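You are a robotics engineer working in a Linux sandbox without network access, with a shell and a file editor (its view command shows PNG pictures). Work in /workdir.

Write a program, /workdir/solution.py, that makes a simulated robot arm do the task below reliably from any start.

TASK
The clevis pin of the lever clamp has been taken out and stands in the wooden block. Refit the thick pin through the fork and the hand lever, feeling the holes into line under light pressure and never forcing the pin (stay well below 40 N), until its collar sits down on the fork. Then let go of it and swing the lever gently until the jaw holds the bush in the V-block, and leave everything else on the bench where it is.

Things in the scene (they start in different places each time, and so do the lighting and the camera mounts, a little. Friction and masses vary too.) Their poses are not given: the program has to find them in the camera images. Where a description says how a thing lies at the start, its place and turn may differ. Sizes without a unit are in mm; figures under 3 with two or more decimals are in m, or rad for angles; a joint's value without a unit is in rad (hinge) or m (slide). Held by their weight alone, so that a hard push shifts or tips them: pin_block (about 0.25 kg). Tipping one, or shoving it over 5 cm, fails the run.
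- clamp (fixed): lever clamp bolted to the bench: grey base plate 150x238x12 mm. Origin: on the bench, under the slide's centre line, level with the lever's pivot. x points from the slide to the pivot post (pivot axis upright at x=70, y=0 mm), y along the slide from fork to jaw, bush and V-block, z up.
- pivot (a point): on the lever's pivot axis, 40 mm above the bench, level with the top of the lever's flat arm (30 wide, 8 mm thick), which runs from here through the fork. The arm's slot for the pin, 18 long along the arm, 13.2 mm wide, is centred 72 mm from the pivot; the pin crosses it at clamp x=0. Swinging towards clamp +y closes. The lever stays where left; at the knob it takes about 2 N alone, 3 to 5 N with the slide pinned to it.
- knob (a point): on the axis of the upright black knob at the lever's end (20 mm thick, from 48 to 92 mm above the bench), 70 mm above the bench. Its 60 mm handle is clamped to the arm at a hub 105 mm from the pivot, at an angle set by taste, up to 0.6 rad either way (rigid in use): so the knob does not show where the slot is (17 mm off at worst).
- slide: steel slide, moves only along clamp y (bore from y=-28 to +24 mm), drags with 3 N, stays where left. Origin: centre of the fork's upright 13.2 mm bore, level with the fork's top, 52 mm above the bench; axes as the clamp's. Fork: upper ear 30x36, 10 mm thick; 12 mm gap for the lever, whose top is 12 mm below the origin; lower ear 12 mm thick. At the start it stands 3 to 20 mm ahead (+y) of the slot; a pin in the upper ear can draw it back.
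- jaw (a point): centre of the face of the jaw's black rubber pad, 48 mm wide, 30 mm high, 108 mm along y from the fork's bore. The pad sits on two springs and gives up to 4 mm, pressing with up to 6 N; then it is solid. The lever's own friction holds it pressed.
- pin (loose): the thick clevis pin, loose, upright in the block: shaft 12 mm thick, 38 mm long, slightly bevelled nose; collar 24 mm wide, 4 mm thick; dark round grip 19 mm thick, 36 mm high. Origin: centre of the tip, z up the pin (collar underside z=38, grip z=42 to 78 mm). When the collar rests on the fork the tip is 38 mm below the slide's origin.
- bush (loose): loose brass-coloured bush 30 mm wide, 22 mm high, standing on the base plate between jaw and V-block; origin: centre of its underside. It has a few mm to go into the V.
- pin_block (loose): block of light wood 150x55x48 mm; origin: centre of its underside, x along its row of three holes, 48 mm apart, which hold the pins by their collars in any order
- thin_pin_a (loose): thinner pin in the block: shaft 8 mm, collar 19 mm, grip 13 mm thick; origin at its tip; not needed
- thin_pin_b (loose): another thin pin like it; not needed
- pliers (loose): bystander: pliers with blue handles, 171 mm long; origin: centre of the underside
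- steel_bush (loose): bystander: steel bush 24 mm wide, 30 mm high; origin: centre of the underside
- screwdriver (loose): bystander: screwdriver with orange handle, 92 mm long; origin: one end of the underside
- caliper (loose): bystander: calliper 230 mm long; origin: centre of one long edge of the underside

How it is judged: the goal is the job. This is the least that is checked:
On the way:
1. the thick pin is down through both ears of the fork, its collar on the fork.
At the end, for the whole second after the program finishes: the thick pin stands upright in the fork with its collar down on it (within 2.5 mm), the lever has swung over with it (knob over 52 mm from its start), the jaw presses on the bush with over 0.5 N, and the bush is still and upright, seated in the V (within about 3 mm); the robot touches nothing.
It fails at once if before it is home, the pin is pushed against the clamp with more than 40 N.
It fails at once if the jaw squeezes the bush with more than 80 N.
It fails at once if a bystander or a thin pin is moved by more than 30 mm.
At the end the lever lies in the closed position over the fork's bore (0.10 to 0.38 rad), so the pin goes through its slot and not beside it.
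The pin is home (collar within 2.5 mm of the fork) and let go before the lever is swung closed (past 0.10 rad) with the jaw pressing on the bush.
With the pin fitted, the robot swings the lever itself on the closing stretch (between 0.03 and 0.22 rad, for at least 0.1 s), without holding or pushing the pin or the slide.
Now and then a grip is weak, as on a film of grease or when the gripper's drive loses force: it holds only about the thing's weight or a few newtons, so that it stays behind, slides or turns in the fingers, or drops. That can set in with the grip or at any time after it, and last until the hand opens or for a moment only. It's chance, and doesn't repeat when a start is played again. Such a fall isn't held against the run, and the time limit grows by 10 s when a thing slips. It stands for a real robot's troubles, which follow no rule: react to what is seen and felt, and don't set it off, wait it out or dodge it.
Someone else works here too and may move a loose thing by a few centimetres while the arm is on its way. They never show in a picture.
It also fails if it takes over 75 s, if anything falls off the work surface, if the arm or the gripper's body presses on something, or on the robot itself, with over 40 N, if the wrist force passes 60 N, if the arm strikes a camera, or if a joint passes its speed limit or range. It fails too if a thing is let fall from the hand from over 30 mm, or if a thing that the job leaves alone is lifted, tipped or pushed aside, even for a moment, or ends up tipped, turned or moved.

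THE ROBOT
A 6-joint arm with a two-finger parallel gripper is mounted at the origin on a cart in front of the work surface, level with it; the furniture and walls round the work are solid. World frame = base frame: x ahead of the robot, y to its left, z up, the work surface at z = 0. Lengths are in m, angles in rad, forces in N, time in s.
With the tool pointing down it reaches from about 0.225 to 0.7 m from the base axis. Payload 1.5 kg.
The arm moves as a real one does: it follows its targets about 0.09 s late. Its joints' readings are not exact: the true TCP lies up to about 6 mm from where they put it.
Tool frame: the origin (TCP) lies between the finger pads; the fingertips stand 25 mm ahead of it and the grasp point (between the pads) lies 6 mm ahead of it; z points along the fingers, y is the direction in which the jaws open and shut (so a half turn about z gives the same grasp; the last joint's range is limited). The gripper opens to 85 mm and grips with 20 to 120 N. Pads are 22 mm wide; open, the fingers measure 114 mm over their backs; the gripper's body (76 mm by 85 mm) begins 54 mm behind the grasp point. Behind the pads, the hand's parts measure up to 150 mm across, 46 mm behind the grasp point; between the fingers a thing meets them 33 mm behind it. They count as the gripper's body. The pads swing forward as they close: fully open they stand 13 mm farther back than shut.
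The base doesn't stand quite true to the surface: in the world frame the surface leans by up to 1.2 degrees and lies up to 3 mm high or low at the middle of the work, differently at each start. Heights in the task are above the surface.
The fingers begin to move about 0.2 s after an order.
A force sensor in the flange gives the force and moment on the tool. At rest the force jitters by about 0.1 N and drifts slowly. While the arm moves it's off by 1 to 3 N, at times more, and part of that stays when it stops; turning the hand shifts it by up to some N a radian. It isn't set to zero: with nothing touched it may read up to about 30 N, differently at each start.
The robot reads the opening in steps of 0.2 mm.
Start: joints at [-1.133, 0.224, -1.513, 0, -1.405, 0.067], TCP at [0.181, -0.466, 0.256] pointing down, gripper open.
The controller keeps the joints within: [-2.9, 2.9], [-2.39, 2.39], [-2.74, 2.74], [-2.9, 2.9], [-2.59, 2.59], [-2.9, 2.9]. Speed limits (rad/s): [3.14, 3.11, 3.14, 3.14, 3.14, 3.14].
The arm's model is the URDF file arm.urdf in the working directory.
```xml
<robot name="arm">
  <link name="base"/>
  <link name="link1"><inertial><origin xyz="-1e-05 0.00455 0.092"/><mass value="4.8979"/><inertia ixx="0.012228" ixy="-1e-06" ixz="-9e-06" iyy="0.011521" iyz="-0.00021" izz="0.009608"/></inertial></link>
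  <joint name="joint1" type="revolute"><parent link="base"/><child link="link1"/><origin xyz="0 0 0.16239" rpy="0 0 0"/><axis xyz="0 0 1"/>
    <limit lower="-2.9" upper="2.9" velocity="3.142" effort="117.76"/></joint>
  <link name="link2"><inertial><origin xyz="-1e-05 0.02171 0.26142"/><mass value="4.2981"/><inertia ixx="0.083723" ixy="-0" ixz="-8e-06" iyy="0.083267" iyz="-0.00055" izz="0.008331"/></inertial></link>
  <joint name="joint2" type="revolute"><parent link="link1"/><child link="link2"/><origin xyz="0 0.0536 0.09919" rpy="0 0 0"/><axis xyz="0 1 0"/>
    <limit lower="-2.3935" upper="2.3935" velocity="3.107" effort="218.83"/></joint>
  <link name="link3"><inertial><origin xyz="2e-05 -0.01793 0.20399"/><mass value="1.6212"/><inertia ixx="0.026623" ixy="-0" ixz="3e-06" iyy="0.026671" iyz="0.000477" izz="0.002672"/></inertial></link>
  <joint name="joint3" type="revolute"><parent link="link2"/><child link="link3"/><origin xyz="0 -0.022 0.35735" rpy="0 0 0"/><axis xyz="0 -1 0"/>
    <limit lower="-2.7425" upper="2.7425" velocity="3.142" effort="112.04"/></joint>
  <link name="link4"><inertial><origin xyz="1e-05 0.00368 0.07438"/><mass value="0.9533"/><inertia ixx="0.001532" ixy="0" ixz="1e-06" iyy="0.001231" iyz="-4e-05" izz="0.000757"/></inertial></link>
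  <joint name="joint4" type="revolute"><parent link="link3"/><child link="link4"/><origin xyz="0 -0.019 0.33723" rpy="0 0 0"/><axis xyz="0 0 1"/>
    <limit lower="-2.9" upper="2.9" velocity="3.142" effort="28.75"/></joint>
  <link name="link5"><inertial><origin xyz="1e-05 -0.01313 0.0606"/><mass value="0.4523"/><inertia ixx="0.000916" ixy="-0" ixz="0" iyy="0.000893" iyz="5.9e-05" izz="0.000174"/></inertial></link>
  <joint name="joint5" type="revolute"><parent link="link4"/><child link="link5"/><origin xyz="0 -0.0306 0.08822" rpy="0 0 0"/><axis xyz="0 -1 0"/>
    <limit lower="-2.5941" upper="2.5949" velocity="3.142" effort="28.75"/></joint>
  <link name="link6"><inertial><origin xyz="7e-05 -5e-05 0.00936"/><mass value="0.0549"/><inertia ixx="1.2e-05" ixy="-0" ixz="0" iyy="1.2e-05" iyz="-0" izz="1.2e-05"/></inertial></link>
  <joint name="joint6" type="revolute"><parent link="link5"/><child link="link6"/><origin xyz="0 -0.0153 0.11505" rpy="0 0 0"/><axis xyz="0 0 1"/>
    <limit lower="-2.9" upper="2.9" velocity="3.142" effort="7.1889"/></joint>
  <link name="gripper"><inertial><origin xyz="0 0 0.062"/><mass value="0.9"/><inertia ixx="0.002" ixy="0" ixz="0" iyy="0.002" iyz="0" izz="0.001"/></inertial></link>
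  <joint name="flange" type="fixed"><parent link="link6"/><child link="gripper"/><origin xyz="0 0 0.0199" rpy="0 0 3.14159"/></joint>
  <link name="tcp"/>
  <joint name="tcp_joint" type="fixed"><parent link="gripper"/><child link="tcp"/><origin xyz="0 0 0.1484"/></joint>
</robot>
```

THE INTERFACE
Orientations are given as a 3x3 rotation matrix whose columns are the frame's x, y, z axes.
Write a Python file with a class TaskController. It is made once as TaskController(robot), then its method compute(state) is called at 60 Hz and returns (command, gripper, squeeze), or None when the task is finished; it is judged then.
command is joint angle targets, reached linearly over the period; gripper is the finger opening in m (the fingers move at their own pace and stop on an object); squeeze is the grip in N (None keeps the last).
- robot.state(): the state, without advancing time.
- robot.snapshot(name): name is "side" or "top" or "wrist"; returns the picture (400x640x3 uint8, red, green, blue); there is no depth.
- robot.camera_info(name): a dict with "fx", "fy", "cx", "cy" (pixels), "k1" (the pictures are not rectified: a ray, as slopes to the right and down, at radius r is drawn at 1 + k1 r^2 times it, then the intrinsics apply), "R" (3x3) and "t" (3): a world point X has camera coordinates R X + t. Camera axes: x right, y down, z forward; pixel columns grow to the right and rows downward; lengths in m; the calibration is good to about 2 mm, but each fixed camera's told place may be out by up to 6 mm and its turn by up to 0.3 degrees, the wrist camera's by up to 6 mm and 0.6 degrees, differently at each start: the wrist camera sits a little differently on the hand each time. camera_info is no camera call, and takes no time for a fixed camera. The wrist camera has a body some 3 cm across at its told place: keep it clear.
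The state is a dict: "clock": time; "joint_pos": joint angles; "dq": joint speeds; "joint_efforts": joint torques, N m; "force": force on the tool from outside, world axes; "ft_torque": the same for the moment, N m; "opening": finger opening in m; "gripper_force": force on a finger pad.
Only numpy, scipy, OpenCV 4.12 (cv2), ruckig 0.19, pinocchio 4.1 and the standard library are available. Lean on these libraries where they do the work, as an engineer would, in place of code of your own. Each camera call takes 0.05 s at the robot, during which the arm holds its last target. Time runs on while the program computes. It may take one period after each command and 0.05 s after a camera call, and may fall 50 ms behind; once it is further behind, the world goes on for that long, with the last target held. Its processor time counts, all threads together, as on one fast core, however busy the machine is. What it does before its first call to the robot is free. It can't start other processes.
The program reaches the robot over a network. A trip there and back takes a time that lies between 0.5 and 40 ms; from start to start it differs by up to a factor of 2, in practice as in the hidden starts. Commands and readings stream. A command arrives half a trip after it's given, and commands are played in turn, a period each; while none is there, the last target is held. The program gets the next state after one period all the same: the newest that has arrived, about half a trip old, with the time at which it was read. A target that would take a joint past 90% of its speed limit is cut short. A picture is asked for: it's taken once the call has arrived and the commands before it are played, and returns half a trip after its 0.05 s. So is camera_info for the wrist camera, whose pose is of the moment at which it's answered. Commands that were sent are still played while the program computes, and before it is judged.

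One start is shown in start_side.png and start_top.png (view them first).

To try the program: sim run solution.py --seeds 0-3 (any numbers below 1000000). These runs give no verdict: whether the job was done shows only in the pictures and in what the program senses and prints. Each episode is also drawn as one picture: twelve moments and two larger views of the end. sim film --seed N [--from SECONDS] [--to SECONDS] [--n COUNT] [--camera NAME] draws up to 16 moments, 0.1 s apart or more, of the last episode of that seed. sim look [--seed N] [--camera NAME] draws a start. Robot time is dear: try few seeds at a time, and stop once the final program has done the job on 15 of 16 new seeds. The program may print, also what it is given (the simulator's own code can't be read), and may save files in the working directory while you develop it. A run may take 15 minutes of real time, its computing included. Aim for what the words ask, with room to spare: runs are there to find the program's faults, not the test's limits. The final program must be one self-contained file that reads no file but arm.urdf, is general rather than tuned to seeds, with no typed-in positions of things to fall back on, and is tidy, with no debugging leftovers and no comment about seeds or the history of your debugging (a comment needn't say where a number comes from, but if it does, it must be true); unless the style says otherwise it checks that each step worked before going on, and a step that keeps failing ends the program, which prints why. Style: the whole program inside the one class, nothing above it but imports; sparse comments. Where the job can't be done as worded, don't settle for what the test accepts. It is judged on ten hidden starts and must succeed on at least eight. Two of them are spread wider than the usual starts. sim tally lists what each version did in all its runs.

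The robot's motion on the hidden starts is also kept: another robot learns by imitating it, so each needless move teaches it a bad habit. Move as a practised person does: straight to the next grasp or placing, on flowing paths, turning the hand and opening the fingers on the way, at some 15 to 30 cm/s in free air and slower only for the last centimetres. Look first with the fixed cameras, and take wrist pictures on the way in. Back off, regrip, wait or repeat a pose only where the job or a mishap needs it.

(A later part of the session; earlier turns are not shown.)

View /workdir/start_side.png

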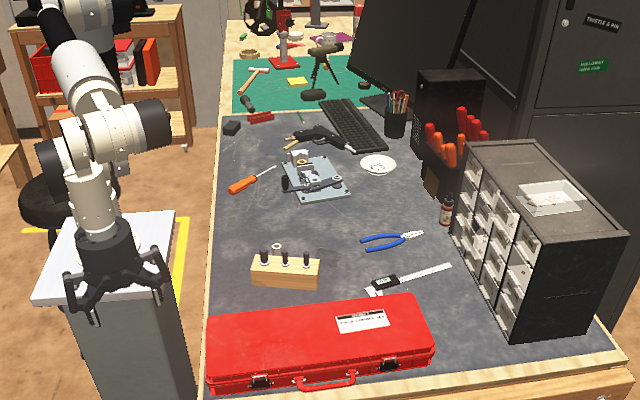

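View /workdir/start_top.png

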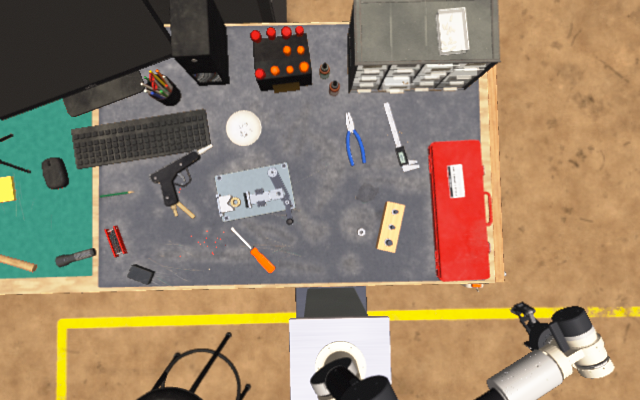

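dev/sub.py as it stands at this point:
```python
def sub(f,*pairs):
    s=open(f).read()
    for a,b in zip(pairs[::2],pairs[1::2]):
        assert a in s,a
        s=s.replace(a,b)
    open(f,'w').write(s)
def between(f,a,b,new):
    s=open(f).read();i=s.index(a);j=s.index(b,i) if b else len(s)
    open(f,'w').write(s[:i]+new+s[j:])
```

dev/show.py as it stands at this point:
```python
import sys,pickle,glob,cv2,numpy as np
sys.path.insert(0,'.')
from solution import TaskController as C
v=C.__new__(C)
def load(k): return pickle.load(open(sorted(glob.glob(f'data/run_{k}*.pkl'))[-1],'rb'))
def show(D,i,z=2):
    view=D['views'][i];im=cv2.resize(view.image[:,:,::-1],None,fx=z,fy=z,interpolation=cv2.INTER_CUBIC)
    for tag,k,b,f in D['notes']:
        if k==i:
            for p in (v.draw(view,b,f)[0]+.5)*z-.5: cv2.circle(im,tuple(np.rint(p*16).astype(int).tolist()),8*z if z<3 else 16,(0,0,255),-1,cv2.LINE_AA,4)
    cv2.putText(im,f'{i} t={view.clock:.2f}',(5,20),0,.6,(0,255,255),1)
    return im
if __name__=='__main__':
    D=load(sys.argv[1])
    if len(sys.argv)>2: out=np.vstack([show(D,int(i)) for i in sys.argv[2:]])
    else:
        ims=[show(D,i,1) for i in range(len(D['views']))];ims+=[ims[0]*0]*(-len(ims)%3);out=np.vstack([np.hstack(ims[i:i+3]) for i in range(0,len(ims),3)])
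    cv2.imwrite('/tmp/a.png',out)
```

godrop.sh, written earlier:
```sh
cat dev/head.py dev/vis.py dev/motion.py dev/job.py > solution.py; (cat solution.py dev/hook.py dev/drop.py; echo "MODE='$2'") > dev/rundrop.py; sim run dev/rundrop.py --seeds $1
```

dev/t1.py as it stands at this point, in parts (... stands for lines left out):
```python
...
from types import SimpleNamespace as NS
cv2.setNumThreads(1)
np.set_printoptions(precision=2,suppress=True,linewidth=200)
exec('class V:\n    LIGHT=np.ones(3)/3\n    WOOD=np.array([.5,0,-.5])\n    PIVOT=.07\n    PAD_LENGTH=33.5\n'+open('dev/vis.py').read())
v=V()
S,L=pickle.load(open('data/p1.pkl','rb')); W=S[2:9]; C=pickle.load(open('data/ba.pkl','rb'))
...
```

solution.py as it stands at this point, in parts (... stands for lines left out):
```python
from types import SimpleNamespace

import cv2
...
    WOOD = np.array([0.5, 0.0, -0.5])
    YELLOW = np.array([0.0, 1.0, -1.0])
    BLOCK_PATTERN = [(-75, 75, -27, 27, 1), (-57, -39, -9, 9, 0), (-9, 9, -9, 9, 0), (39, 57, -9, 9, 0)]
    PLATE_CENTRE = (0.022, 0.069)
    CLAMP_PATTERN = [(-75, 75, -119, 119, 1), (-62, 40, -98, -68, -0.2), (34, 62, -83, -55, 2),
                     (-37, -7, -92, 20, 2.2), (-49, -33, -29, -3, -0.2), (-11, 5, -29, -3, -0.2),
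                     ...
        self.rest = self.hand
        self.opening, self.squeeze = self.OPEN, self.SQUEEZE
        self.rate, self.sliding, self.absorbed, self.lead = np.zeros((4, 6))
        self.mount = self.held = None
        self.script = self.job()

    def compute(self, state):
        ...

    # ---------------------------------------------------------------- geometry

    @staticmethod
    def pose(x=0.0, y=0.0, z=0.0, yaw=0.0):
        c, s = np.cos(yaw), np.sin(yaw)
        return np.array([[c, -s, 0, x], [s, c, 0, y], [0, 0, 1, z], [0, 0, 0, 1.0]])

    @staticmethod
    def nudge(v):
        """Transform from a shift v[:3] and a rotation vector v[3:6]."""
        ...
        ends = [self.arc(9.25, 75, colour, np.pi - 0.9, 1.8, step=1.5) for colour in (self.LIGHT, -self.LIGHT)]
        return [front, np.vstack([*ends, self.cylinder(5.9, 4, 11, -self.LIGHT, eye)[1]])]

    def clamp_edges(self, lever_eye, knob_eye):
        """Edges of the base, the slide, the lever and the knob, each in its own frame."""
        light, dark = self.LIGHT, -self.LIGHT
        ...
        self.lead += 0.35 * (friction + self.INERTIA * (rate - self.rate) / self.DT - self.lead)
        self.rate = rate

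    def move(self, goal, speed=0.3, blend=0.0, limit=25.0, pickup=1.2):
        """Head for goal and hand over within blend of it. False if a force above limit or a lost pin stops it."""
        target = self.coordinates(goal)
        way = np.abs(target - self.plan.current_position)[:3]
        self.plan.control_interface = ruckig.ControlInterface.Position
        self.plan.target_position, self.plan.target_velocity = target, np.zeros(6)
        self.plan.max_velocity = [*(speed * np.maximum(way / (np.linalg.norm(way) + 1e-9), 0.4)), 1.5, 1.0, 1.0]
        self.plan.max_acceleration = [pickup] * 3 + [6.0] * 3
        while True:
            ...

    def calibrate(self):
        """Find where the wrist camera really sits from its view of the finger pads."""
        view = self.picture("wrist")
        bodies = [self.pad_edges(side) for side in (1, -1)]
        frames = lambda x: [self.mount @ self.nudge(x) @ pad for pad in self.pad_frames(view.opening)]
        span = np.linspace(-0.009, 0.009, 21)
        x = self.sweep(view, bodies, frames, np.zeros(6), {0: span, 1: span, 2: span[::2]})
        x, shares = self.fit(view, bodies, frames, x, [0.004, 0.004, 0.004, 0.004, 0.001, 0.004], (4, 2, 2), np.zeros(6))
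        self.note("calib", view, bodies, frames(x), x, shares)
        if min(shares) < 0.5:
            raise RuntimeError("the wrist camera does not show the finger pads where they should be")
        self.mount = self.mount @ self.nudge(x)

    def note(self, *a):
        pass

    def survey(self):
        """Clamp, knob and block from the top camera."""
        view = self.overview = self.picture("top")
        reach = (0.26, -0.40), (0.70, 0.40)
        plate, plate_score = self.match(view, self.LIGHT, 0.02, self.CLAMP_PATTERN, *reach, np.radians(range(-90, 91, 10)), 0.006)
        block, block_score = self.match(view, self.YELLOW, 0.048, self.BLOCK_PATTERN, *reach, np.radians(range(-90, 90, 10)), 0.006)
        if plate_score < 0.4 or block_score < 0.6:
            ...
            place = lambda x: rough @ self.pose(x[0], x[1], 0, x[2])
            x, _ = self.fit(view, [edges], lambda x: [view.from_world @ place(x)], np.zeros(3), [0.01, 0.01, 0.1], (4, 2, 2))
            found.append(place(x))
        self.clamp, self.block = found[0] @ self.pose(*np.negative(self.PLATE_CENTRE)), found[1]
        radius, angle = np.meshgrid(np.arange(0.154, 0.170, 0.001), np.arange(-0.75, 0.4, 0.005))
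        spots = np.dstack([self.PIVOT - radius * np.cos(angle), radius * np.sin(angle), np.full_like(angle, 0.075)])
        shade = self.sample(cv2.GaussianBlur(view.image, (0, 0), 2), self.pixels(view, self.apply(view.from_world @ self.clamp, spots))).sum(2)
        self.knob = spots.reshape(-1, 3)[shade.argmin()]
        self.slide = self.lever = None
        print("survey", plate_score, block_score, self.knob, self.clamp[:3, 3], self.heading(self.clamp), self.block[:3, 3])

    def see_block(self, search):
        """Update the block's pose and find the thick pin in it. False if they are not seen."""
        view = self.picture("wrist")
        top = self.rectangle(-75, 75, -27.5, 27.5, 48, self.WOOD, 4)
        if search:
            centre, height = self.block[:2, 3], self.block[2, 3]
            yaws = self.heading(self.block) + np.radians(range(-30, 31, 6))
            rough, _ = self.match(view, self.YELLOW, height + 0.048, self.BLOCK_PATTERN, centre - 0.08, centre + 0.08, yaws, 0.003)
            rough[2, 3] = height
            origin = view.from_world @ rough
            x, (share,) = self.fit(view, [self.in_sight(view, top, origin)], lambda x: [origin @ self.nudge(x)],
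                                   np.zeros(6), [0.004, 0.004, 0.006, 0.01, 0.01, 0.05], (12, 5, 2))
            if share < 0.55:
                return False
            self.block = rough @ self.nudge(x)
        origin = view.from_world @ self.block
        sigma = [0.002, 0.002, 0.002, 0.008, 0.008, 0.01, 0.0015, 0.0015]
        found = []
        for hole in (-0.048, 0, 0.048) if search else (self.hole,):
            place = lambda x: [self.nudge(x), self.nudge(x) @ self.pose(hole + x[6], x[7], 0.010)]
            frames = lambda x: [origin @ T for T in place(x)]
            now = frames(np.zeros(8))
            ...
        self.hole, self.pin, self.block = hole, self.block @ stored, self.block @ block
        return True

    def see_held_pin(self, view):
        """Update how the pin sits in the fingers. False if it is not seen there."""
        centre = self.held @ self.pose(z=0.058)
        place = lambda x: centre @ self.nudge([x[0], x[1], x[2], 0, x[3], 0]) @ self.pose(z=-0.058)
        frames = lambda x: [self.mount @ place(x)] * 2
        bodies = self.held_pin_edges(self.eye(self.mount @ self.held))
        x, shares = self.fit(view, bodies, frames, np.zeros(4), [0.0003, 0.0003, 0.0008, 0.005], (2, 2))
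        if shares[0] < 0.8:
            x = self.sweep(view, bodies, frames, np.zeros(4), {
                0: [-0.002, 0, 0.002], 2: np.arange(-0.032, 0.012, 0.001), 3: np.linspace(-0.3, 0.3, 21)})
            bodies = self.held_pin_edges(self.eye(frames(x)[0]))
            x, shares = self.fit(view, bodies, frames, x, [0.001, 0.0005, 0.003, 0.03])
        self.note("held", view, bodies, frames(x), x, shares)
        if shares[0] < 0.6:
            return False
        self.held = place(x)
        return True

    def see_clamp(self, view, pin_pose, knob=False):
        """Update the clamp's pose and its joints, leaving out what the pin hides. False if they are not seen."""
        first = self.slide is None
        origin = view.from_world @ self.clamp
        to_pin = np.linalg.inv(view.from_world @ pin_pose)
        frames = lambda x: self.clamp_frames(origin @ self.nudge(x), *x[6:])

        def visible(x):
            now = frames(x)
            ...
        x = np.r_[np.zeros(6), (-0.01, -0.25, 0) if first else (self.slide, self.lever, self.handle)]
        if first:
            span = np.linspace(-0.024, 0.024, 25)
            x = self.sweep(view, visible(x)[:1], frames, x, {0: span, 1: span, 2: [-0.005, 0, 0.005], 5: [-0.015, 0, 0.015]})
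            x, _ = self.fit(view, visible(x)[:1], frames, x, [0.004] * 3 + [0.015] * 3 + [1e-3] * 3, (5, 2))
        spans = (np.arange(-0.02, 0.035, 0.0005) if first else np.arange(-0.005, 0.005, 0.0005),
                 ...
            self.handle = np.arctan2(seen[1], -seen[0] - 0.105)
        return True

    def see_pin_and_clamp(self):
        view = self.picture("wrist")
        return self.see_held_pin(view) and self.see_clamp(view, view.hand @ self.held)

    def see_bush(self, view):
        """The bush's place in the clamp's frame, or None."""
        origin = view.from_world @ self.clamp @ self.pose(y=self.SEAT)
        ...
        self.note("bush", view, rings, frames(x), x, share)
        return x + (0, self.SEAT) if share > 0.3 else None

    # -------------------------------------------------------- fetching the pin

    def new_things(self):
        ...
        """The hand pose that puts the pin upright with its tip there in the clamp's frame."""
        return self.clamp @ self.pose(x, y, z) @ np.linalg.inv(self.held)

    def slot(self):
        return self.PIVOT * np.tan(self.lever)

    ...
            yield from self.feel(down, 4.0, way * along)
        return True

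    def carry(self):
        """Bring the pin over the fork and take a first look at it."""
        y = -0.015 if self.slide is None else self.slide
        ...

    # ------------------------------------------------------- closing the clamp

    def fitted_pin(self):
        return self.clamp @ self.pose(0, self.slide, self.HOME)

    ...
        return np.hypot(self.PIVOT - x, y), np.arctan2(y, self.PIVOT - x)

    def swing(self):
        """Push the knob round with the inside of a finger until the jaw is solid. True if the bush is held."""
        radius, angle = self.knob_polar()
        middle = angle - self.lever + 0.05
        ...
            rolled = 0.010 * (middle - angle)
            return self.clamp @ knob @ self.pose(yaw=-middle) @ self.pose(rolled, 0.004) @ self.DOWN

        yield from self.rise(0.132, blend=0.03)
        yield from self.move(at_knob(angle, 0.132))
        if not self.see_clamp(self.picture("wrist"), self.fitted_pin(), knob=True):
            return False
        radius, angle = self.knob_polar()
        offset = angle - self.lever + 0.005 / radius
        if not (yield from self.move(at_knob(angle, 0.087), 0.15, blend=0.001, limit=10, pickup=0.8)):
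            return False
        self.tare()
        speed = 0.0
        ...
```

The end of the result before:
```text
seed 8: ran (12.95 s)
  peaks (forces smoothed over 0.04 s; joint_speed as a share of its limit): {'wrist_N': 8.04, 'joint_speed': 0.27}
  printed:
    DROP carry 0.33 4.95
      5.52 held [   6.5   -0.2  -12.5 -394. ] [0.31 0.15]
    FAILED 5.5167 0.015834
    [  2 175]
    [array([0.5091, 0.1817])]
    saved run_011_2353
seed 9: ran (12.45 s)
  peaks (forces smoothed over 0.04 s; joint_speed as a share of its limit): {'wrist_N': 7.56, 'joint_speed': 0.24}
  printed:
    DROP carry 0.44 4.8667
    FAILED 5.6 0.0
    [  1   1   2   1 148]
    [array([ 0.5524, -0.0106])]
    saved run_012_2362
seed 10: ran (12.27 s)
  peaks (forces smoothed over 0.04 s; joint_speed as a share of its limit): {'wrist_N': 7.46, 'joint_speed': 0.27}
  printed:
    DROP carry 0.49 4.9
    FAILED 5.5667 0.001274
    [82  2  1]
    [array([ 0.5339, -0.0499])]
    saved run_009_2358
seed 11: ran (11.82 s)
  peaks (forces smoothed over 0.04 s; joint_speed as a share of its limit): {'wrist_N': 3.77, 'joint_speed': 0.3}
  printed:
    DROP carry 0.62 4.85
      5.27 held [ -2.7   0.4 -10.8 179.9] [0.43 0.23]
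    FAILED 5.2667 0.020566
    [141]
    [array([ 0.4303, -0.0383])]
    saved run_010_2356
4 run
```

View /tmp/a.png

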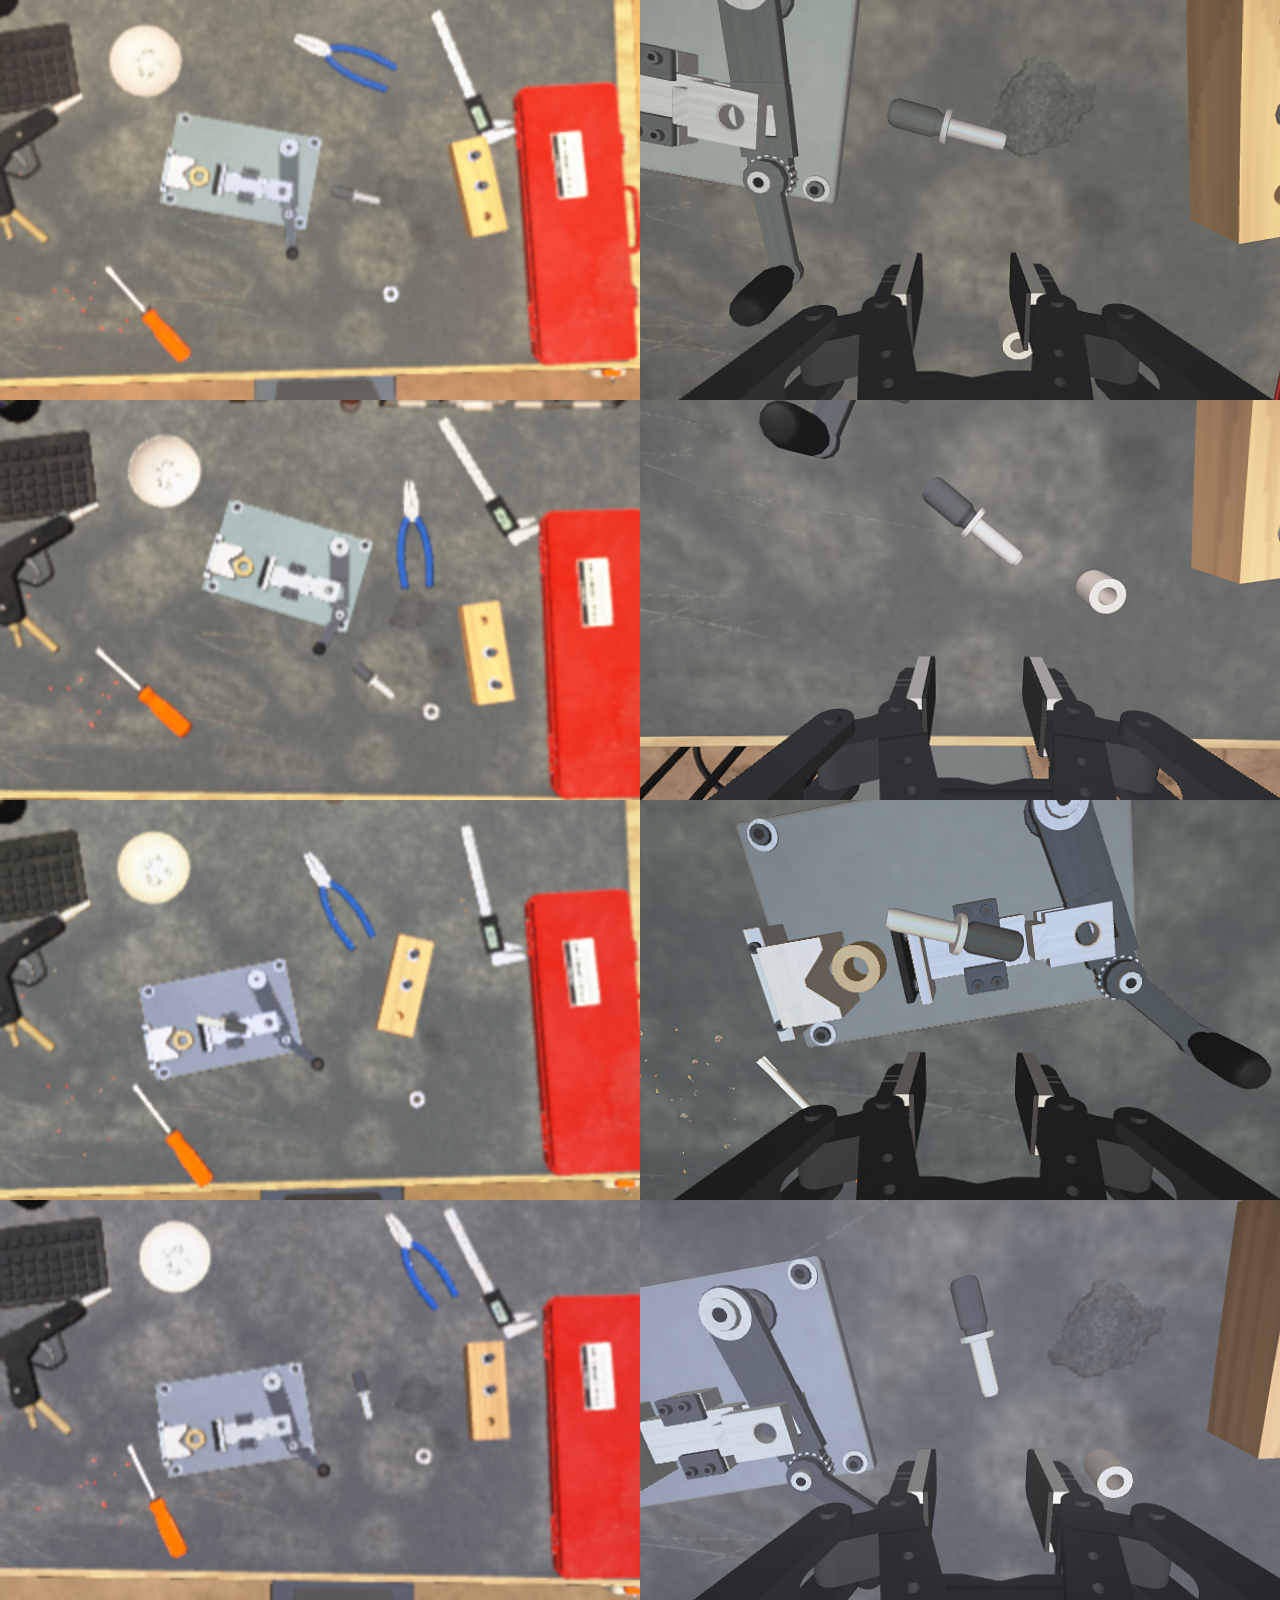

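```bash
cd /workdir; python3 - <<'E'
import sys;sys.path.insert(0,'dev')
from sub import *
sub('dev/vis.py',"    def clamp_edges(",'''    def whole_pin_edges(self, eye):
        """A free pin seen from beyond its head: the steel parts, then the grip on a lighter or darker ground."""
        shaft = np.vstack(self.cylinder(5.85, 1.2, 38, self.LIGHT, eye)[:2])
        steel = np.vstack([shaft[~self.behind(shaft[:, :3], eye, 13, 38, 42)], *self.cylinder(11.8, 38, 42, self.LIGHT, eye)])
        grip = self.grip_edges(eye)
        return [steel[~self.behind(steel[:, :3], eye, 10.5, 42, 78)], np.vstack([grip, grip * np.repeat([1, -1], [6, 3])])]

    def clamp_edges(''',
"    @staticmethod\n    def apply",'''    def pitch(self, angle):
        return self.nudge([0, 0, 0, 0, angle, 0])

    @staticmethod
    def apply''')
sub('dev/head.py',"    PLATE_CENTRE","    PIN_PATTERN = [(-40, -2, -6, 6, 1), (-2, 2, -12, 12, 1), (3, 38, -9, 9, -0.6)]\n    PLATE_CENTRE",
"        self.mount = self.held = None\n","        self.mount = self.held = self.pin = self.slide = None\n        self.sideways = self.lifted = False\n")
sub('dev/job.py',"        self.slide = self.lever = None\n","")
between('dev/job.py',"    def see_held_pin","    def see_clamp",'''    def see_held_pin(self, view):
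        """Update how the pin sits in the fingers, if it is seen there."""
        centre = self.held @ self.pose(z=0.058)
        place = lambda x: centre @ self.nudge([*x[:3], 0, x[3], 0]) @ self.pose(z=-0.058)
        frames = lambda x: [self.mount @ place(x)] * 2

        def edges(x):
            frame = frames(x)[0]
            if self.sideways:
                return [self.in_sight(view, e, frame) for e in self.whole_pin_edges(self.eye(frame))]
            return self.held_pin_edges(self.eye(frame))

        x, bodies = np.zeros(4), edges(np.zeros(4))
        sigma = [0.001, 0.0003, 0.001, 0.03] if self.sideways else [0.0003, 0.0003, 0.0008, 0.005]
        x, shares = self.fit(view, bodies, frames, x, sigma, (2, 2))
        if shares[0] < 0.8:
            slid = np.arange(-0.004, 0.0041, 0.001) if self.sideways else np.arange(-0.032, 0.012, 0.001)
            x = self.sweep(view, bodies, frames, np.zeros(4), {0: [-0.002, 0, 0.002], 2: slid, 3: np.linspace(-0.3, 0.3, 21)})
            bodies = edges(x)
            x, shares = self.fit(view, bodies, frames, x, [0.001, 0.0005, 0.003, 0.03])
        self.note("held", view, bodies, frames(x), x, shares)
        if shares[0] > 0.6:
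            self.held = place(x)

''')
sub('dev/job.py','''pin_pose, knob=False):''','''pin_pose, search=False, knob=False):''',
"        if first:\n            span =","        if first or search:\n            span =",
"2: [-0.005, 0, 0.005], 5","2: [-0.005, 0, 0.005], 5")
between('dev/job.py',"    def see_pin_and_clamp","    def see_bush",'''    def see_pin_and_clamp(self, search=False):
        view = self.picture("wrist")
        self.see_held_pin(view)
        return self.see_clamp(view, view.hand @ self.held, search)

    def see_pin_in_fork(self):
        """The pose of a pin that stands free in the fork's bore, or None."""
        view = self.picture("wrist")
        if not self.see_clamp(view, self.clamp @ self.pose(0, self.slide or 0, self.LEVER_TOP)):
            return None
        ear = self.clamp @ self.pose(0, self.slide, 0.047)
        place = lambda x: ear @ self.nudge([x[3], x[4], 0, x[1], x[2], 0]) @ self.pose(z=x[0] - 0.047)
        frames = lambda x: [view.from_world @ place(x)]
        leans, found = np.linspace(-0.27, 0.27, 28), []
        for z in (self.HOME, 0.030, self.LEVER_TOP):
            x = np.r_[z, np.zeros(4)]
            for offsets in ({1: leans, 2: leans}, {1: leans / 6, 2: leans / 6}):
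                bodies = [self.grip_edges(self.eye(frames(x)[0]))]
                x = self.sweep(view, bodies, frames, x, offsets)
            x, (share,) = self.fit(view, bodies, frames, x, [0.001, 0.03, 0.03, 0.0005, 0.0005], (3, 2))
            self.note("fork", view, bodies, frames(x), x, share)
            if np.hypot(x[1], x[2]) < (0.3 if z == self.LEVER_TOP else 0.09):
                found.append((share, z, place(x)))
        share, _, pose = max(found, key=lambda f: f[:2], default=(0, 0, None))
        return pose if share > 0.55 else None

    def see_lying_pin(self, lying):
        """Refine the frame of a lying pin (origin in its collar, x towards its head). None if it is not seen."""
        view = self.picture("wrist")
        place = lambda x: lying @ self.nudge([*x[:3], 0, *x[3:]])
        frames = lambda x: [view.from_world @ place(x) @ self.LYING] * 2
        edges = lambda x: [self.in_sight(view, e, frames(x)[0]) for e in self.whole_pin_edges(self.eye(frames(x)[0]))]
        x = np.zeros(5)
        x = self.sweep(view, edges(x), frames, x, {1: np.linspace(-0.003, 0.003, 5), 2: np.linspace(-0.014, 0.014, 15),
                                                    3: np.linspace(-0.4, 0.2, 9), 4: np.linspace(-0.1, 0.1, 7)})
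        bodies = edges(x)
        x, shares = self.fit(view, bodies, frames, x, [0.001, 0.002, 0.004, 0.06, 0.05], (4, 2, 2), x * (0, 1, 1, 0.5, 1))
        self.note("lying", view, bodies, frames(x), x, shares)
        return place(x) if shares[0] + 2 * shares[1] > 1.0 else None

    def new_things(self):
        """Where the top camera shows something that was not there at the start, largest first."""
        low, high, step = np.array([0.24, -0.40]), np.array([0.72, 0.45]), 0.003
        views = self.overview, self.picture("top")
        before, after = (self.plan_view(v, self.LIGHT, 0.012, low, high, step) for v in views)
        wood = np.any([self.plan_view(v, self.YELLOW, 0.012, low, high, step) > 40 for v in views], axis=0)
        changed = np.abs(after * np.median(before) / np.median(after) - before) > 18
        changed &= cv2.morphologyEx(wood.astype(np.uint8), cv2.MORPH_CLOSE, np.ones((11, 11))) == 0
        changed = cv2.morphologyEx(changed.astype(np.uint8), cv2.MORPH_OPEN, np.ones((2, 2)), anchor=(0, 0))
        _, _, stats, centres = cv2.connectedComponentsWithStats(cv2.morphologyEx(changed, cv2.MORPH_CLOSE, np.ones((5, 5))))
        return [low + step * centres[k, ::-1] for k in np.argsort(-stats[:, 4])[1:] if stats[k, 4] > 15]

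''')
between('dev/job.py',"    # -------------------------------------------------------- fetching","    def slot(self)",'''    # ---------------------------------------------------------------- gripping

    def pin_lost(self):
        return self.held is not None and self.state["opening"] < 0.014

    def tip(self):
        """The held pin's tip in the clamp's frame."""
        return (np.linalg.inv(self.clamp) @ self.hand @ self.held)[:3, 3]

    def open_fingers(self):
        self.held, self.opening = None, self.OPEN
        deadline = self.state["clock"] + 1.0
        while self.state["opening"] < 0.026 and self.state["clock"] < deadline:
            yield from self.wait(self.DT)

    def grasp(self, pin_pose):
        """Close on the grip of the pin at pin_pose, again if the hold feels weak. True if it is held."""
        for _ in range(3):
            self.opening, openings = 0.0, []
            while len(openings) < 60 and not (len(openings) > 4 and openings[-1] < 0.022 and np.ptp(openings[-4:]) < 0.0003):
                yield from self.wait(self.DT)
                openings.append(self.state["opening"])
            if not 0.015 < self.state["opening"] < 0.022:
                return False
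            if self.state["gripper_force"] > self.SQUEEZE / 3:
                seen = np.linalg.inv(self.hand) @ pin_pose
                centre = self.apply(seen, (0, 0, 0.058)) * (1, 0, 1)
                lean = np.arctan2(-seen[0, 2], -seen[2, 2])
                self.held = self.pose(*centre) @ self.pitch(lean) @ self.DOWN @ self.pose(z=-0.058)
                self.sideways, self.lifted = abs(lean) > 0.6, True
                return True
            yield from self.open_fingers()
        return False

    def planned(self):
        return self.hand_at(self.plan.current_position)

    def rise(self, height, blend=0.03):
        """Straight up until the TCP is that high above the bench."""
        goal = self.planned()
        if goal[2, 3] > self.block[2, 3] + height - blend:
            return True
        goal[2, 3] = self.block[2, 3] + height
        return (yield from self.move(goal, 0.25, blend, limit=40))

    def travel(self, goal, speed=0.3, blend=0.0):
        """A move through free air with an empty hand."""
        if not (yield from self.move(goal, speed, blend)):
            raise RuntimeError("the hand ran into something")

    def over(self, x, y, z):
        """The hand pose that puts the pin upright with its tip there in the clamp's frame."""
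        return self.clamp @ self.pose(x, y, z, -1.3 if self.sideways else 0) @ np.linalg.inv(self.held)

    # --------------------------------------------------------- feeling the pin in

''')
between('dev/job.py',"    def carry(self)","    def fitted_pin",'''    def enter(self):
        """Get the tip into the upper ear, trying round the seen place if it lands on the rim. False if the pin is lost."""
        for k in range(8):
            aim = 0.0018 * np.array([np.cos(2.1 * k + 0.5 * (k > 4)), np.sin(2.1 * k + 0.5 * (k > 4))]) * (k > 1 - self.sideways)
            hover = self.FORK_TOP + (0.004 if k else 0.008)
            clear = yield from self.move(self.over(0, self.slide, hover), 0.12, limit=25 if k else 10, pickup=0.7)
            if self.pin_lost():
                return False
            if not self.sideways:
                self.see_pin_and_clamp()
            if clear and self.tip()[2] > self.FORK_TOP + 0.001:
                self.tare()
                yield from self.move(self.over(aim[0], self.slide + aim[1], self.FORK_TOP + 0.001), 0.025, 0.002, limit=8)
                if (yield from self.lower(self.FORK_TOP - 0.005, 0.014)):
                    return True
                print("rim", self.state["clock"], self.tip(), self.force)
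        raise RuntimeError("the pin does not find the fork's bore")

    def seat(self):
        """From the upper ear down to the collar. False if the pin is lost."""
        for _ in range(5):
            going = self.tip()[2] < self.LEVER_TOP - 0.003 or (yield from self.line_up())
            for floor, speed, push in ((0.028, 0.015, 9), (self.HOME + 0.0055, 0.022, 9), (self.HOME - 0.008, 0.008, 6)):
                going = going and (yield from self.lower(floor, speed, push))
            yield from self.halt()
            self.slide = self.tip()[1]
            print("stop", self.state["clock"], self.tip(), self.force)
            if self.pin_lost():
                return False
            self.see_pin_and_clamp()
            if self.tip()[2] < self.HOME + 0.0025:
                return True
            if self.tip()[2] < self.FORK_TOP - 0.006:
                yield from self.move(self.over(0, self.slide, self.tip()[2] + 0.003), 0.02)
            elif not (yield from self.enter()):
                return False
        raise RuntimeError("the pin will not go through the fork under light pressure")

    # ------------------------------------------------- steps; each gives the next

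    def take_from_block(self):
        yield from self.open_fingers()
        yield from self.rise(0.13)
        yield from self.travel(self.block @ self.pose(-0.045, 0, 0.185) @ self.DOWN)
        if not self.see_block(search=True):
            return self.find_fallen if self.lifted else self.take_from_block
        yield from self.travel(self.pin @ self.pose(z=self.GRIP_HEIGHT + 0.045) @ self.DOWN)
        if not self.see_block(search=False):
            return self.take_from_block
        self.tare()
        if not ((yield from self.move(self.pin @ self.pose(z=self.GRIP_HEIGHT) @ self.DOWN, 0.15, limit=8, pickup=0.7))
                and (yield from self.grasp(self.pin))):
            return self.take_from_block
        if self.slide is None:
            self.clamp[2, 3] = self.block[2, 3]
        if not (yield from self.move(self.planned() @ self.pose(z=0.008 - self.CARRY_HEIGHT), 0.2, 0.04, pickup=0.7)):
            return self.after_mishap()
        return self.carry

    def carry(self):
        y = -0.015 if self.slide is None else self.slide
        if not ((yield from self.move(self.over(-0.003, y, self.CARRY_HEIGHT), blend=0.035))
                and (yield from self.move(self.over(-0.003, y, self.FORK_TOP + 0.038)))):
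            return self.after_mishap()
        if not self.see_pin_and_clamp():
            return self.carry
        return self.insert if (yield from self.enter()) else self.after_mishap()

    def insert(self):
        if not (yield from self.seat()):
            return self.after_mishap()
        yield from self.open_fingers()
        return self.swing

    def after_mishap(self):
        """Where to look for a pin that has left the fingers."""
        if not self.pin_lost():
            raise RuntimeError("the pin or the hand ran into something")
        print(f"The pin slipped out at {self.state['clock']:.1f} s")
        if np.linalg.norm(self.hand[:2, 3] - self.pin[:2, 3]) < 0.03:
            return self.take_from_block
        if self.slide is not None and np.linalg.norm(self.tip()[:2] - (0, self.slide)) < 0.025:
            if self.tip()[2] < self.FORK_TOP:
                self.slide = self.tip()[1]
            return self.take_from_fork
        return self.find_fallen

    def take_from_fork(self):
        yield from self.open_fingers()
        yield from self.rise(0.15)
        yield from self.travel(self.clamp @ self.pose(-0.015, self.slide, 0.165) @ self.DOWN)
        standing = self.see_pin_in_fork()
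        if standing is None:
            return self.find_fallen
        if (np.linalg.inv(self.clamp) @ standing)[2, 3] < self.HOME + 0.0025:
            return self.swing
        yield from self.travel(standing @ self.pose(z=self.GRIP_HEIGHT + 0.04) @ self.DOWN, 0.2, 0.008)
        if not ((yield from self.move(standing @ self.pose(z=self.GRIP_HEIGHT + 0.001) @ self.DOWN, 0.1, limit=8, pickup=0.7))
                and (yield from self.grasp(standing))):
            return self.take_from_fork
        self.see_pin_and_clamp()
        yield from self.move(self.over(0, self.slide, self.tip()[2] + 0.003), 0.03, spin=0.3)
        yield from self.wait(0.15)
        self.bias[2] += self.force[2]
        return self.insert

    def find_fallen(self):
        """Clear the top camera's view, then look with the wrist camera at whatever is new."""
        yield from self.open_fingers()
        yield from self.rise(0.17)
        yield from self.travel(self.rest)
        for spot in self.new_things()[:3]:
            yield from self.travel(self.pose(spot[0] - 0.06, spot[1], self.block[2, 3] + 0.15) @ self.DOWN)
            if self.spot_lying_pin(spot):
                return self.take_fallen
        raise RuntimeError("the pin has dropped and is not to be seen")

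    def spot_lying_pin(self, spot):
        view = self.picture("wrist")
        found = []
        for height in self.block[2, 3] + np.array([0.012, 0.024, 0.036, 0.048]):
            frame, score = self.match(view, self.LIGHT, height, self.PIN_PATTERN, spot - 0.035, spot + 0.035,
                                      np.radians(range(-180, 180, 8)), 0.002)
            found.append((score, self.pose(z=height) @ frame))
        score, self.lying = max(found, key=lambda f: f[0])
        print("spot", [round(f[0], 2) for f in found], self.lying[:3, 3], self.heading(self.lying))
        return score > 0.3

    def across(self, lean):
        """The hand pose that holds the lying pin's grip at the fingertips, leaning towards its head."""
        grip = self.apply(self.lying, (0.021, 0, 0))
        azimuth = np.arctan2(grip[1], grip[0])
        turn = (self.heading(self.lying) - azimuth + np.pi) % (2 * np.pi) - np.pi
        ahead = 0.0185 + 0.0045 * np.sin(lean)
        return self.pose(*grip, azimuth + np.clip(turn, -2.65, 2.65)) @ self.pitch(lean) @ self.pose(z=ahead) @ self.DOWN

    def has_room(self, hand):
        """Whether the gripper's body and the wrist camera stay clear of the clamp and the block."""
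        tall = [self.apply(self.block, list(product(np.linspace(-0.075, 0.075, 9), (-0.028, 0, 0.028), [0.048]))),
                self.apply(self.block, list(product((-0.054, -0.042, -0.006, 0.006, 0.042, 0.054), (-0.006, 0.006), [0.088]))),
                self.apply(self.clamp, list(product((-0.035, 0, 0.025), (-0.04, -0.015, 0.01, 0.145, 0.18), [0.053]))),
                self.apply(self.clamp, self.knob * (1, 1, 0) + list(product((-0.01, 0.01), (-0.01, 0.01), (0.06, 0.092))))]
        x, y, z = self.apply(np.linalg.inv(hand), np.vstack(tall)).T
        body = (np.abs(x) < 0.043) & (np.abs(y) < 0.048) & (z < -0.043)
        links = (np.abs(x) < 0.022) & (np.abs(y) < 0.068) & (z < -0.015)
        camera = (np.abs(x - 0.06) < 0.04) & (np.abs(y) < 0.03) & (z < -0.09)
        return not np.any(body | links | camera)

    def take_fallen(self):
        """Pick the lying pin up leaning, so that it can be turned upright; without room for that, move it first."""
        lean = self.LEAN if self.has_room(self.across(self.LEAN)) else 0.0
        if not self.has_room(self.across(lean)):
            raise RuntimeError("the dropped pin lies where the hand cannot get at it")
        yield from self.travel(self.across(lean) @ self.pose(z=-0.115), 0.25)
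        self.lying = self.see_lying_pin(self.lying)
        if self.lying is None:
            return self.find_fallen
        goal = self.across(lean)
        yield from self.travel(goal @ self.pose(z=-0.05), 0.15, 0.01)
        yield from self.move(goal @ self.pose(z=-0.02), 0.06, 0.004, limit=6)
        yield from self.move(goal, 0.02, limit=5)
        if not (yield from self.grasp(self.lying @ self.LYING)):
            return self.find_fallen
        yield from self.move(self.pose(z=0.03) @ self.planned(), 0.1, 0.01, pickup=0.7)
        if not (yield from self.rise(0.16, 0.0)):
            return self.after_mishap()
        self.see_held_pin(self.picture("wrist"))
        return self.stand_in_fork if lean else self.lay_on_plate

    def lay_on_plate(self):
        """Put the pin down on the bare part of the base plate, where there is room to lean the hand."""
        self.lying = self.clamp @ self.pose(0.062, 0.115, 0.024, -np.pi / 2) @ self.pitch(0.07)
        goal = self.lying @ self.LYING @ self.pose(yaw=np.pi) @ np.linalg.inv(self.held)
        if not (yield from self.move(self.pose(z=0.11) @ goal, 0.25, 0.02)):
            return self.after_mishap()
        yield from self.move(self.pose(z=0.012) @ goal, 0.15, 0.003, limit=8)
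        yield from self.move(self.pose(z=-0.008) @ goal, 0.012, limit=4)
        spot = self.apply(self.hand @ self.held, (0, 0, 0.04))[:2]
        yield from self.open_fingers()
        yield from self.rise(0.11)
        yield from self.travel(self.pose(*spot, self.block[2, 3] + 0.15, self.heading(self.lying)) @ self.pose(-0.06) @ self.DOWN)
        return self.take_fallen if self.spot_lying_pin(spot) else self.find_fallen

    def stand_in_fork(self):
        """Turn the pin upright and stand it in the upper ear, to be gripped afresh from above."""
        if self.slide is None:
            if not (yield from self.move(self.clamp @ self.pose(-0.03, -0.015, 0.17) @ self.DOWN, 0.25)):
                return self.after_mishap()
            if not self.see_pin_and_clamp():
                return self.stand_in_fork
        if not ((yield from self.move(self.over(-0.025, self.slide + 0.09, 0.13), 0.2, 0.02))
                and (yield from self.move(self.over(-0.025, self.slide + 0.09, 0.075), 0.15))):
            return self.after_mishap()
        yield from self.wait(0.15)
        if not self.see_pin_and_clamp(search=True):
            return self.stand_in_fork
        if not ((yield from self.move(self.over(0, self.slide, 0.07), 0.15, 0.008)) and (yield from self.enter())):
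            return self.after_mishap()
        yield from self.lower(self.LEVER_TOP - 0.002, 0.01, 4)
        yield from self.open_fingers()
        yield from self.travel(self.planned() @ self.pose(0.01, 0, -0.05), 0.15, 0.015)
        return self.take_from_fork

    # ------------------------------------------------------- closing the clamp

''')
sub('dev/job.py','''until the jaw is solid. True if the bush is held."""''','''until the jaw is solid."""''',
'''        yield from self.rise(0.132, blend=0.03)
        yield from self.move(at_knob(angle, 0.132))
        if not self.see_clamp(self.picture("wrist"), self.fitted_pin(), knob=True):
            return False''','''        yield from self.rise(0.132)
        yield from self.travel(at_knob(angle, 0.132))
        if not self.see_clamp(self.picture("wrist"), self.fitted_pin(), knob=True):
            return self.swing''',
'''limit=10, pickup=0.8)):
            return False''','''limit=10, pickup=0.8)):
            return self.swing''')
between('dev/job.py','''        view = self.picture("wrist")
        if not self.see_clamp(view, self.fitted''',None,'''        view = self.picture("wrist")
        bush = self.see_bush(view) if self.see_clamp(view, self.fitted_pin(), knob=True) else None
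        print("end", bush, self.slide, self.lever)
        if bush is None or np.hypot(bush[0], bush[1] - self.SEAT) > 0.003 or self.slide + 0.108 < bush[1] - 0.014:
            return self.swing
        return None

    def job(self):
        self.survey()
        self.calibrate()
        step, tries = self.take_from_block, Counter()
        while step:
            print("STEP", step.__name__, self.state["clock"])
            tries[step] += 1
            if tries[step] > 4:
                raise RuntimeError(f"step '{step.__name__}' keeps failing")
            step = yield from step()
        print("Done: the pin is fitted and the jaw holds the bush.")
''')
sub('dev/head.py',"from types","from collections import Counter\nfrom itertools import product\nfrom types",
"    LIGHT =","    LYING = np.array([[0, 0, 1, -0.04], [0, -1, 0, 0], [1, 0, 0, 0], [0, 0, 0, 1.0]])\n    LEAN = 0.45              # of the hand when it picks up a lying pin\n    LIGHT =")
sub('dev/motion.py',"limit=25.0, pickup=1.2)","limit=25.0, pickup=1.2, spin=1.2)","1.5, 1.0, 1.0]","spin, 0.6 * spin, 0.6 * spin]")
E
cat > dev/t5.py <<'E'
import sys;sys.path.insert(0,'dev')
from show import *
import time
for k in ('009','010','011','012'):
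    D=load(k);V=D['views']
    for w in V: w.image=w.image.astype('f4')
    v.overview=V[0];v.picture=lambda n:V[-2] if n=='top' else V[-1];v.block=np.eye(4);s=v.new_things();print(s);t=time.time();v.spot_lying_pin(s[0]);print(time.time()-t)
E
cat dev/head.py dev/vis.py dev/motion.py dev/job.py > solution.py; python3 dev/t5.py;  sh dev/godrop.sh 8-11 carry | grep -v "block \[\|drawn\|survey\|calib"
```

```text
[array([ 0.53104, -0.05424])]
spot [0.69, 0.65, 0.6, 0.57] [ 0.53004 -0.03924  0.012  ] 1.3264502315156905
0.9828479290008545
[array([ 0.42738129, -0.04138129])]
spot [0.79, 0.76, 0.74, 0.72] [ 0.43038129 -0.03838129  0.012     ] 0.9075712110370514
0.8679215908050537
[array([0.50618354, 0.17658861])]
spot [0.52, 0.5, 0.48, 0.51] [0.49518354 0.14158861 0.012     ] 1.4660765716752369
0.8439464569091797
[array([ 0.54916327, -0.01365306])]
spot [0.76, 0.71, 0.68, 0.63] [ 0.54216327 -0.01265306  0.012     ] 0.20943951023931953
0.9447393417358398
seed 8: ran (38.65 s, 1.07 s of it while the program computed)
  peaks (forces smoothed over 0.04 s; joint_speed as a share of its limit): {'wrist_N': 8.04, 'joint_speed': 0.33}
  printed:
    STEP take_from_block 0.0
    STEP carry 4.4333
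    DROP carry 0.33 4.95
      5.52 held [   6.5   -0.2  -12.5 -394. ] [0.31 0.15]
      5.52 clamp [   7.3    2.6   -0.6    4.7   -1.5    9.2   -5.1 -253.9    0. ] [0.93 0.69 1.  ]
    The pin slipped out at 5.7 s
    STEP take_from_fork 5.7333
      6.48 clamp [   0.     0.2    0.4   -0.1    3.4    0.2   -5.  -252.6 -501. ] [0.87 1.   1.  ]
      6.48 fork [ 14.2 167.1  51.9  -0.   -0.3] 0.19
      6.48 fork [ 29.9 145.7  97.7   0.    0.2] 0.15
      6.48 fork [  39.9  240.7 -100.1    0.1   -0.1] 0.21
    STEP find_fallen 6.4833
    spot [0.51, 0.48, 0.45, 0.48] [0.4952 0.1431 0.0141] 1.4660765716752369
    STEP take_fallen 11.9
      13.76 lying [  -0.6   -2.    -8.  -323.9  -98.1] [0.21 0.2 ]
    STEP find_fallen 13.7583
    spot [0.51, 0.49, 0.46, 0.48] [0.4952 0.1431 0.0141] 1.4660765716752369
    STEP take_fallen 19.6917
      21.55 lying [  -0.1   -2.3   -7.5 -326.3  -87.6] [0.19 0.21]
    STEP find_fallen 21.55
    spot [0.51, 0.48, 0.46, 0.48] [0.4952 0.1431 0.0141] 1.4660765716752369
    STEP take_fallen 27.5
      29.36 lying [  -0.4   -2.2   -7.8 -325.2  -91.9] [0.26 0.23]
    STEP find_fallen 29.3583
    spot [0.51, 0.48, 0.46, 0.48] [0.4952 0.1431 0.0141] 1.4660765716752369
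    STEP take_fallen 35.3083
      37.18 lying [   0.    -2.2   -7.3 -321.1  -89.1] [0.19 0.22]
    STEP find_fallen 37.1833
    Stopped: step 'find_fallen' keeps failing
    saved run_016_2475
seed 9: ran (32.42 s, 1.12 s of it while the program computed)
  peaks (forces smoothed over 0.04 s; joint_speed as a share of its limit): {'wrist_N': 7.56, 'joint_speed': 0.61}
  printed:
    STEP take_from_block 0.0
    STEP carry 4.1
    DROP carry 0.44 4.8667
    The pin slipped out at 5.6 s
    STEP find_fallen 5.6
    spot [0.72, 0.68, 0.63, 0.58] [ 0.5612 -0.0096  0.0155] 0.6283185307179586
    STEP take_fallen 10.875
      12.03 lying [  0.3  -3.1  -2.1  84.1 -87.2] [0.05 0.15]
    STEP find_fallen 12.0333
    spot [0.72, 0.68, 0.63, 0.58] [ 0.5612 -0.0096  0.0155] 0.6283185307179586
    STEP take_fallen 17.1583
      18.31 lying [  0.1  -3.7  -3.6  26.6 -53.1] [0.05 0.21]
    STEP find_fallen 18.3083
    spot [0.72, 0.67, 0.63, 0.58] [ 0.5615 -0.0092  0.0155] 0.6283185307179586
    STEP take_fallen 23.425
      24.62 lying [  0.4  -3.3  -1.2  99.6 -77. ] [0.05 0.18]
    STEP find_fallen 24.6167
    spot [0.72, 0.68, 0.63, 0.58] [ 0.5612 -0.0096  0.0155] 0.6283185307179586
    STEP take_fallen 29.7333
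      30.93 lying [  0.5  -3.6  -2.9  65.4 -62.9] [0.04 0.22]
    STEP find_fallen 30.9333
    Stopped: step 'find_fallen' keeps failing
    saved run_015_2477
seed 10: ran (13.37 s, 0.37 s of it while the program computed)
  peaks (forces smoothed over 0.04 s; joint_speed as a share of its limit): {'wrist_N': 7.31, 'joint_speed': 0.29}
  printed:
    STEP take_from_block 0.0
    STEP carry 4.1167
    DROP carry 0.61 5.0833
      5.62 held [  2.1  -1.1 -10.  205.7] [0.34 0.15]
      5.62 clamp [   6.4   -2.1    1.9   10.9    7.2    7.8   -2.2 -184.3    0. ] [0.97 0.74 1.  ]
    The pin slipped out at 5.8 s
    STEP take_from_fork 5.8333
      6.57 clamp [   0.1    0.3    0.2    0.1    0.2   -0.1   -3.2 -184.  -126.6] [0.98 0.73 1.  ]
      6.57 fork [ 14.  144.5 -10.6  -0.    0.4] 0.26
      6.57 fork [ 29.9  97.2 210.2  -0.1   0.3] 0.26
      6.57 fork [ 40.3 127.8 192.5  -0.1   0.3] 0.3
    STEP find_fallen 6.5667
    spot [0.65, 0.63, 0.62, 0.58] [0.4432 0.1184 0.014 ] -0.06981317007977318
    STEP take_fallen 11.725
    Stopped: the dropped pin lies where the hand cannot get at it
    saved run_013_2479
seed 11: ran (30.72 s, 1.37 s of it while the program computed)
  peaks (forces smoothed over 0.04 s; joint_speed as a share of its limit): {'wrist_N': 3.77, 'joint_speed': 0.35}
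  printed:
    STEP take_from_block 0.0
    STEP carry 4.0667
    DROP carry 0.62 4.85
      5.27 held [ -2.7   0.4 -10.8 179.9] [0.43 0.23]
      5.27 clamp [  13.4    2.7   -2.6    4.9  -18.4    5.2   -4.3 -291.7    0. ] [0.97 0.94 0.97]
    The pin slipped out at 5.5 s
    STEP take_from_fork 5.4917
      6.26 clamp [  -0.1    0.4    0.7   -0.8   -2.3    2.7   -4.3 -291.   491.7] [0.94 1.   1.  ]
      6.26 fork [ 13.8 181.   61.9   0.5   0.3] 0.17
      6.26 fork [ 30.1  86.6 145.8   0.3   0.2] 0.11
      6.26 fork [ 40.   -5.6 140.8  -0.3   0.7] 0.32
    STEP find_fallen 6.2583
    spot [0.79, 0.77, 0.75, 0.73] [ 0.4284 -0.0382  0.0131] 0.9075712110370514
    STEP take_fallen 10.8083
      12.23 lying [  -1.1   -2.5   20.5 -231.  -142.4] [0.09 0.12]
    STEP find_fallen 12.2333
    spot [0.79, 0.77, 0.75, 0.73] [ 0.4284 -0.0382  0.0131] 0.9075712110370514
    STEP take_fallen 16.4333
      17.84 lying [  -1.3   -2.7   17.4 -229.5 -143.6] [0.09 0.09]
    STEP find_fallen 17.8417
    spot [0.79, 0.77, 0.75, 0.73] [ 0.4284 -0.0384  0.0131] 0.9075712110370514
    STEP take_fallen 22.025
      23.53 lying [  -0.9   -2.6   19.5 -213.4 -141. ] [0.06 0.13]
    STEP find_fallen 23.5333
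    spot [0.79, 0.77, 0.75, 0.73] [ 0.4284 -0.0384  0.0131] 0.9075712110370514
    STEP take_fallen 27.725
      29.22 lying [  -1.    -2.5   20.  -230.  -142.5] [0.09 0.12]
    STEP find_fallen 29.2167
    Stopped: step 'find_fallen' keeps failing
    saved run_014_2476
4 run
```

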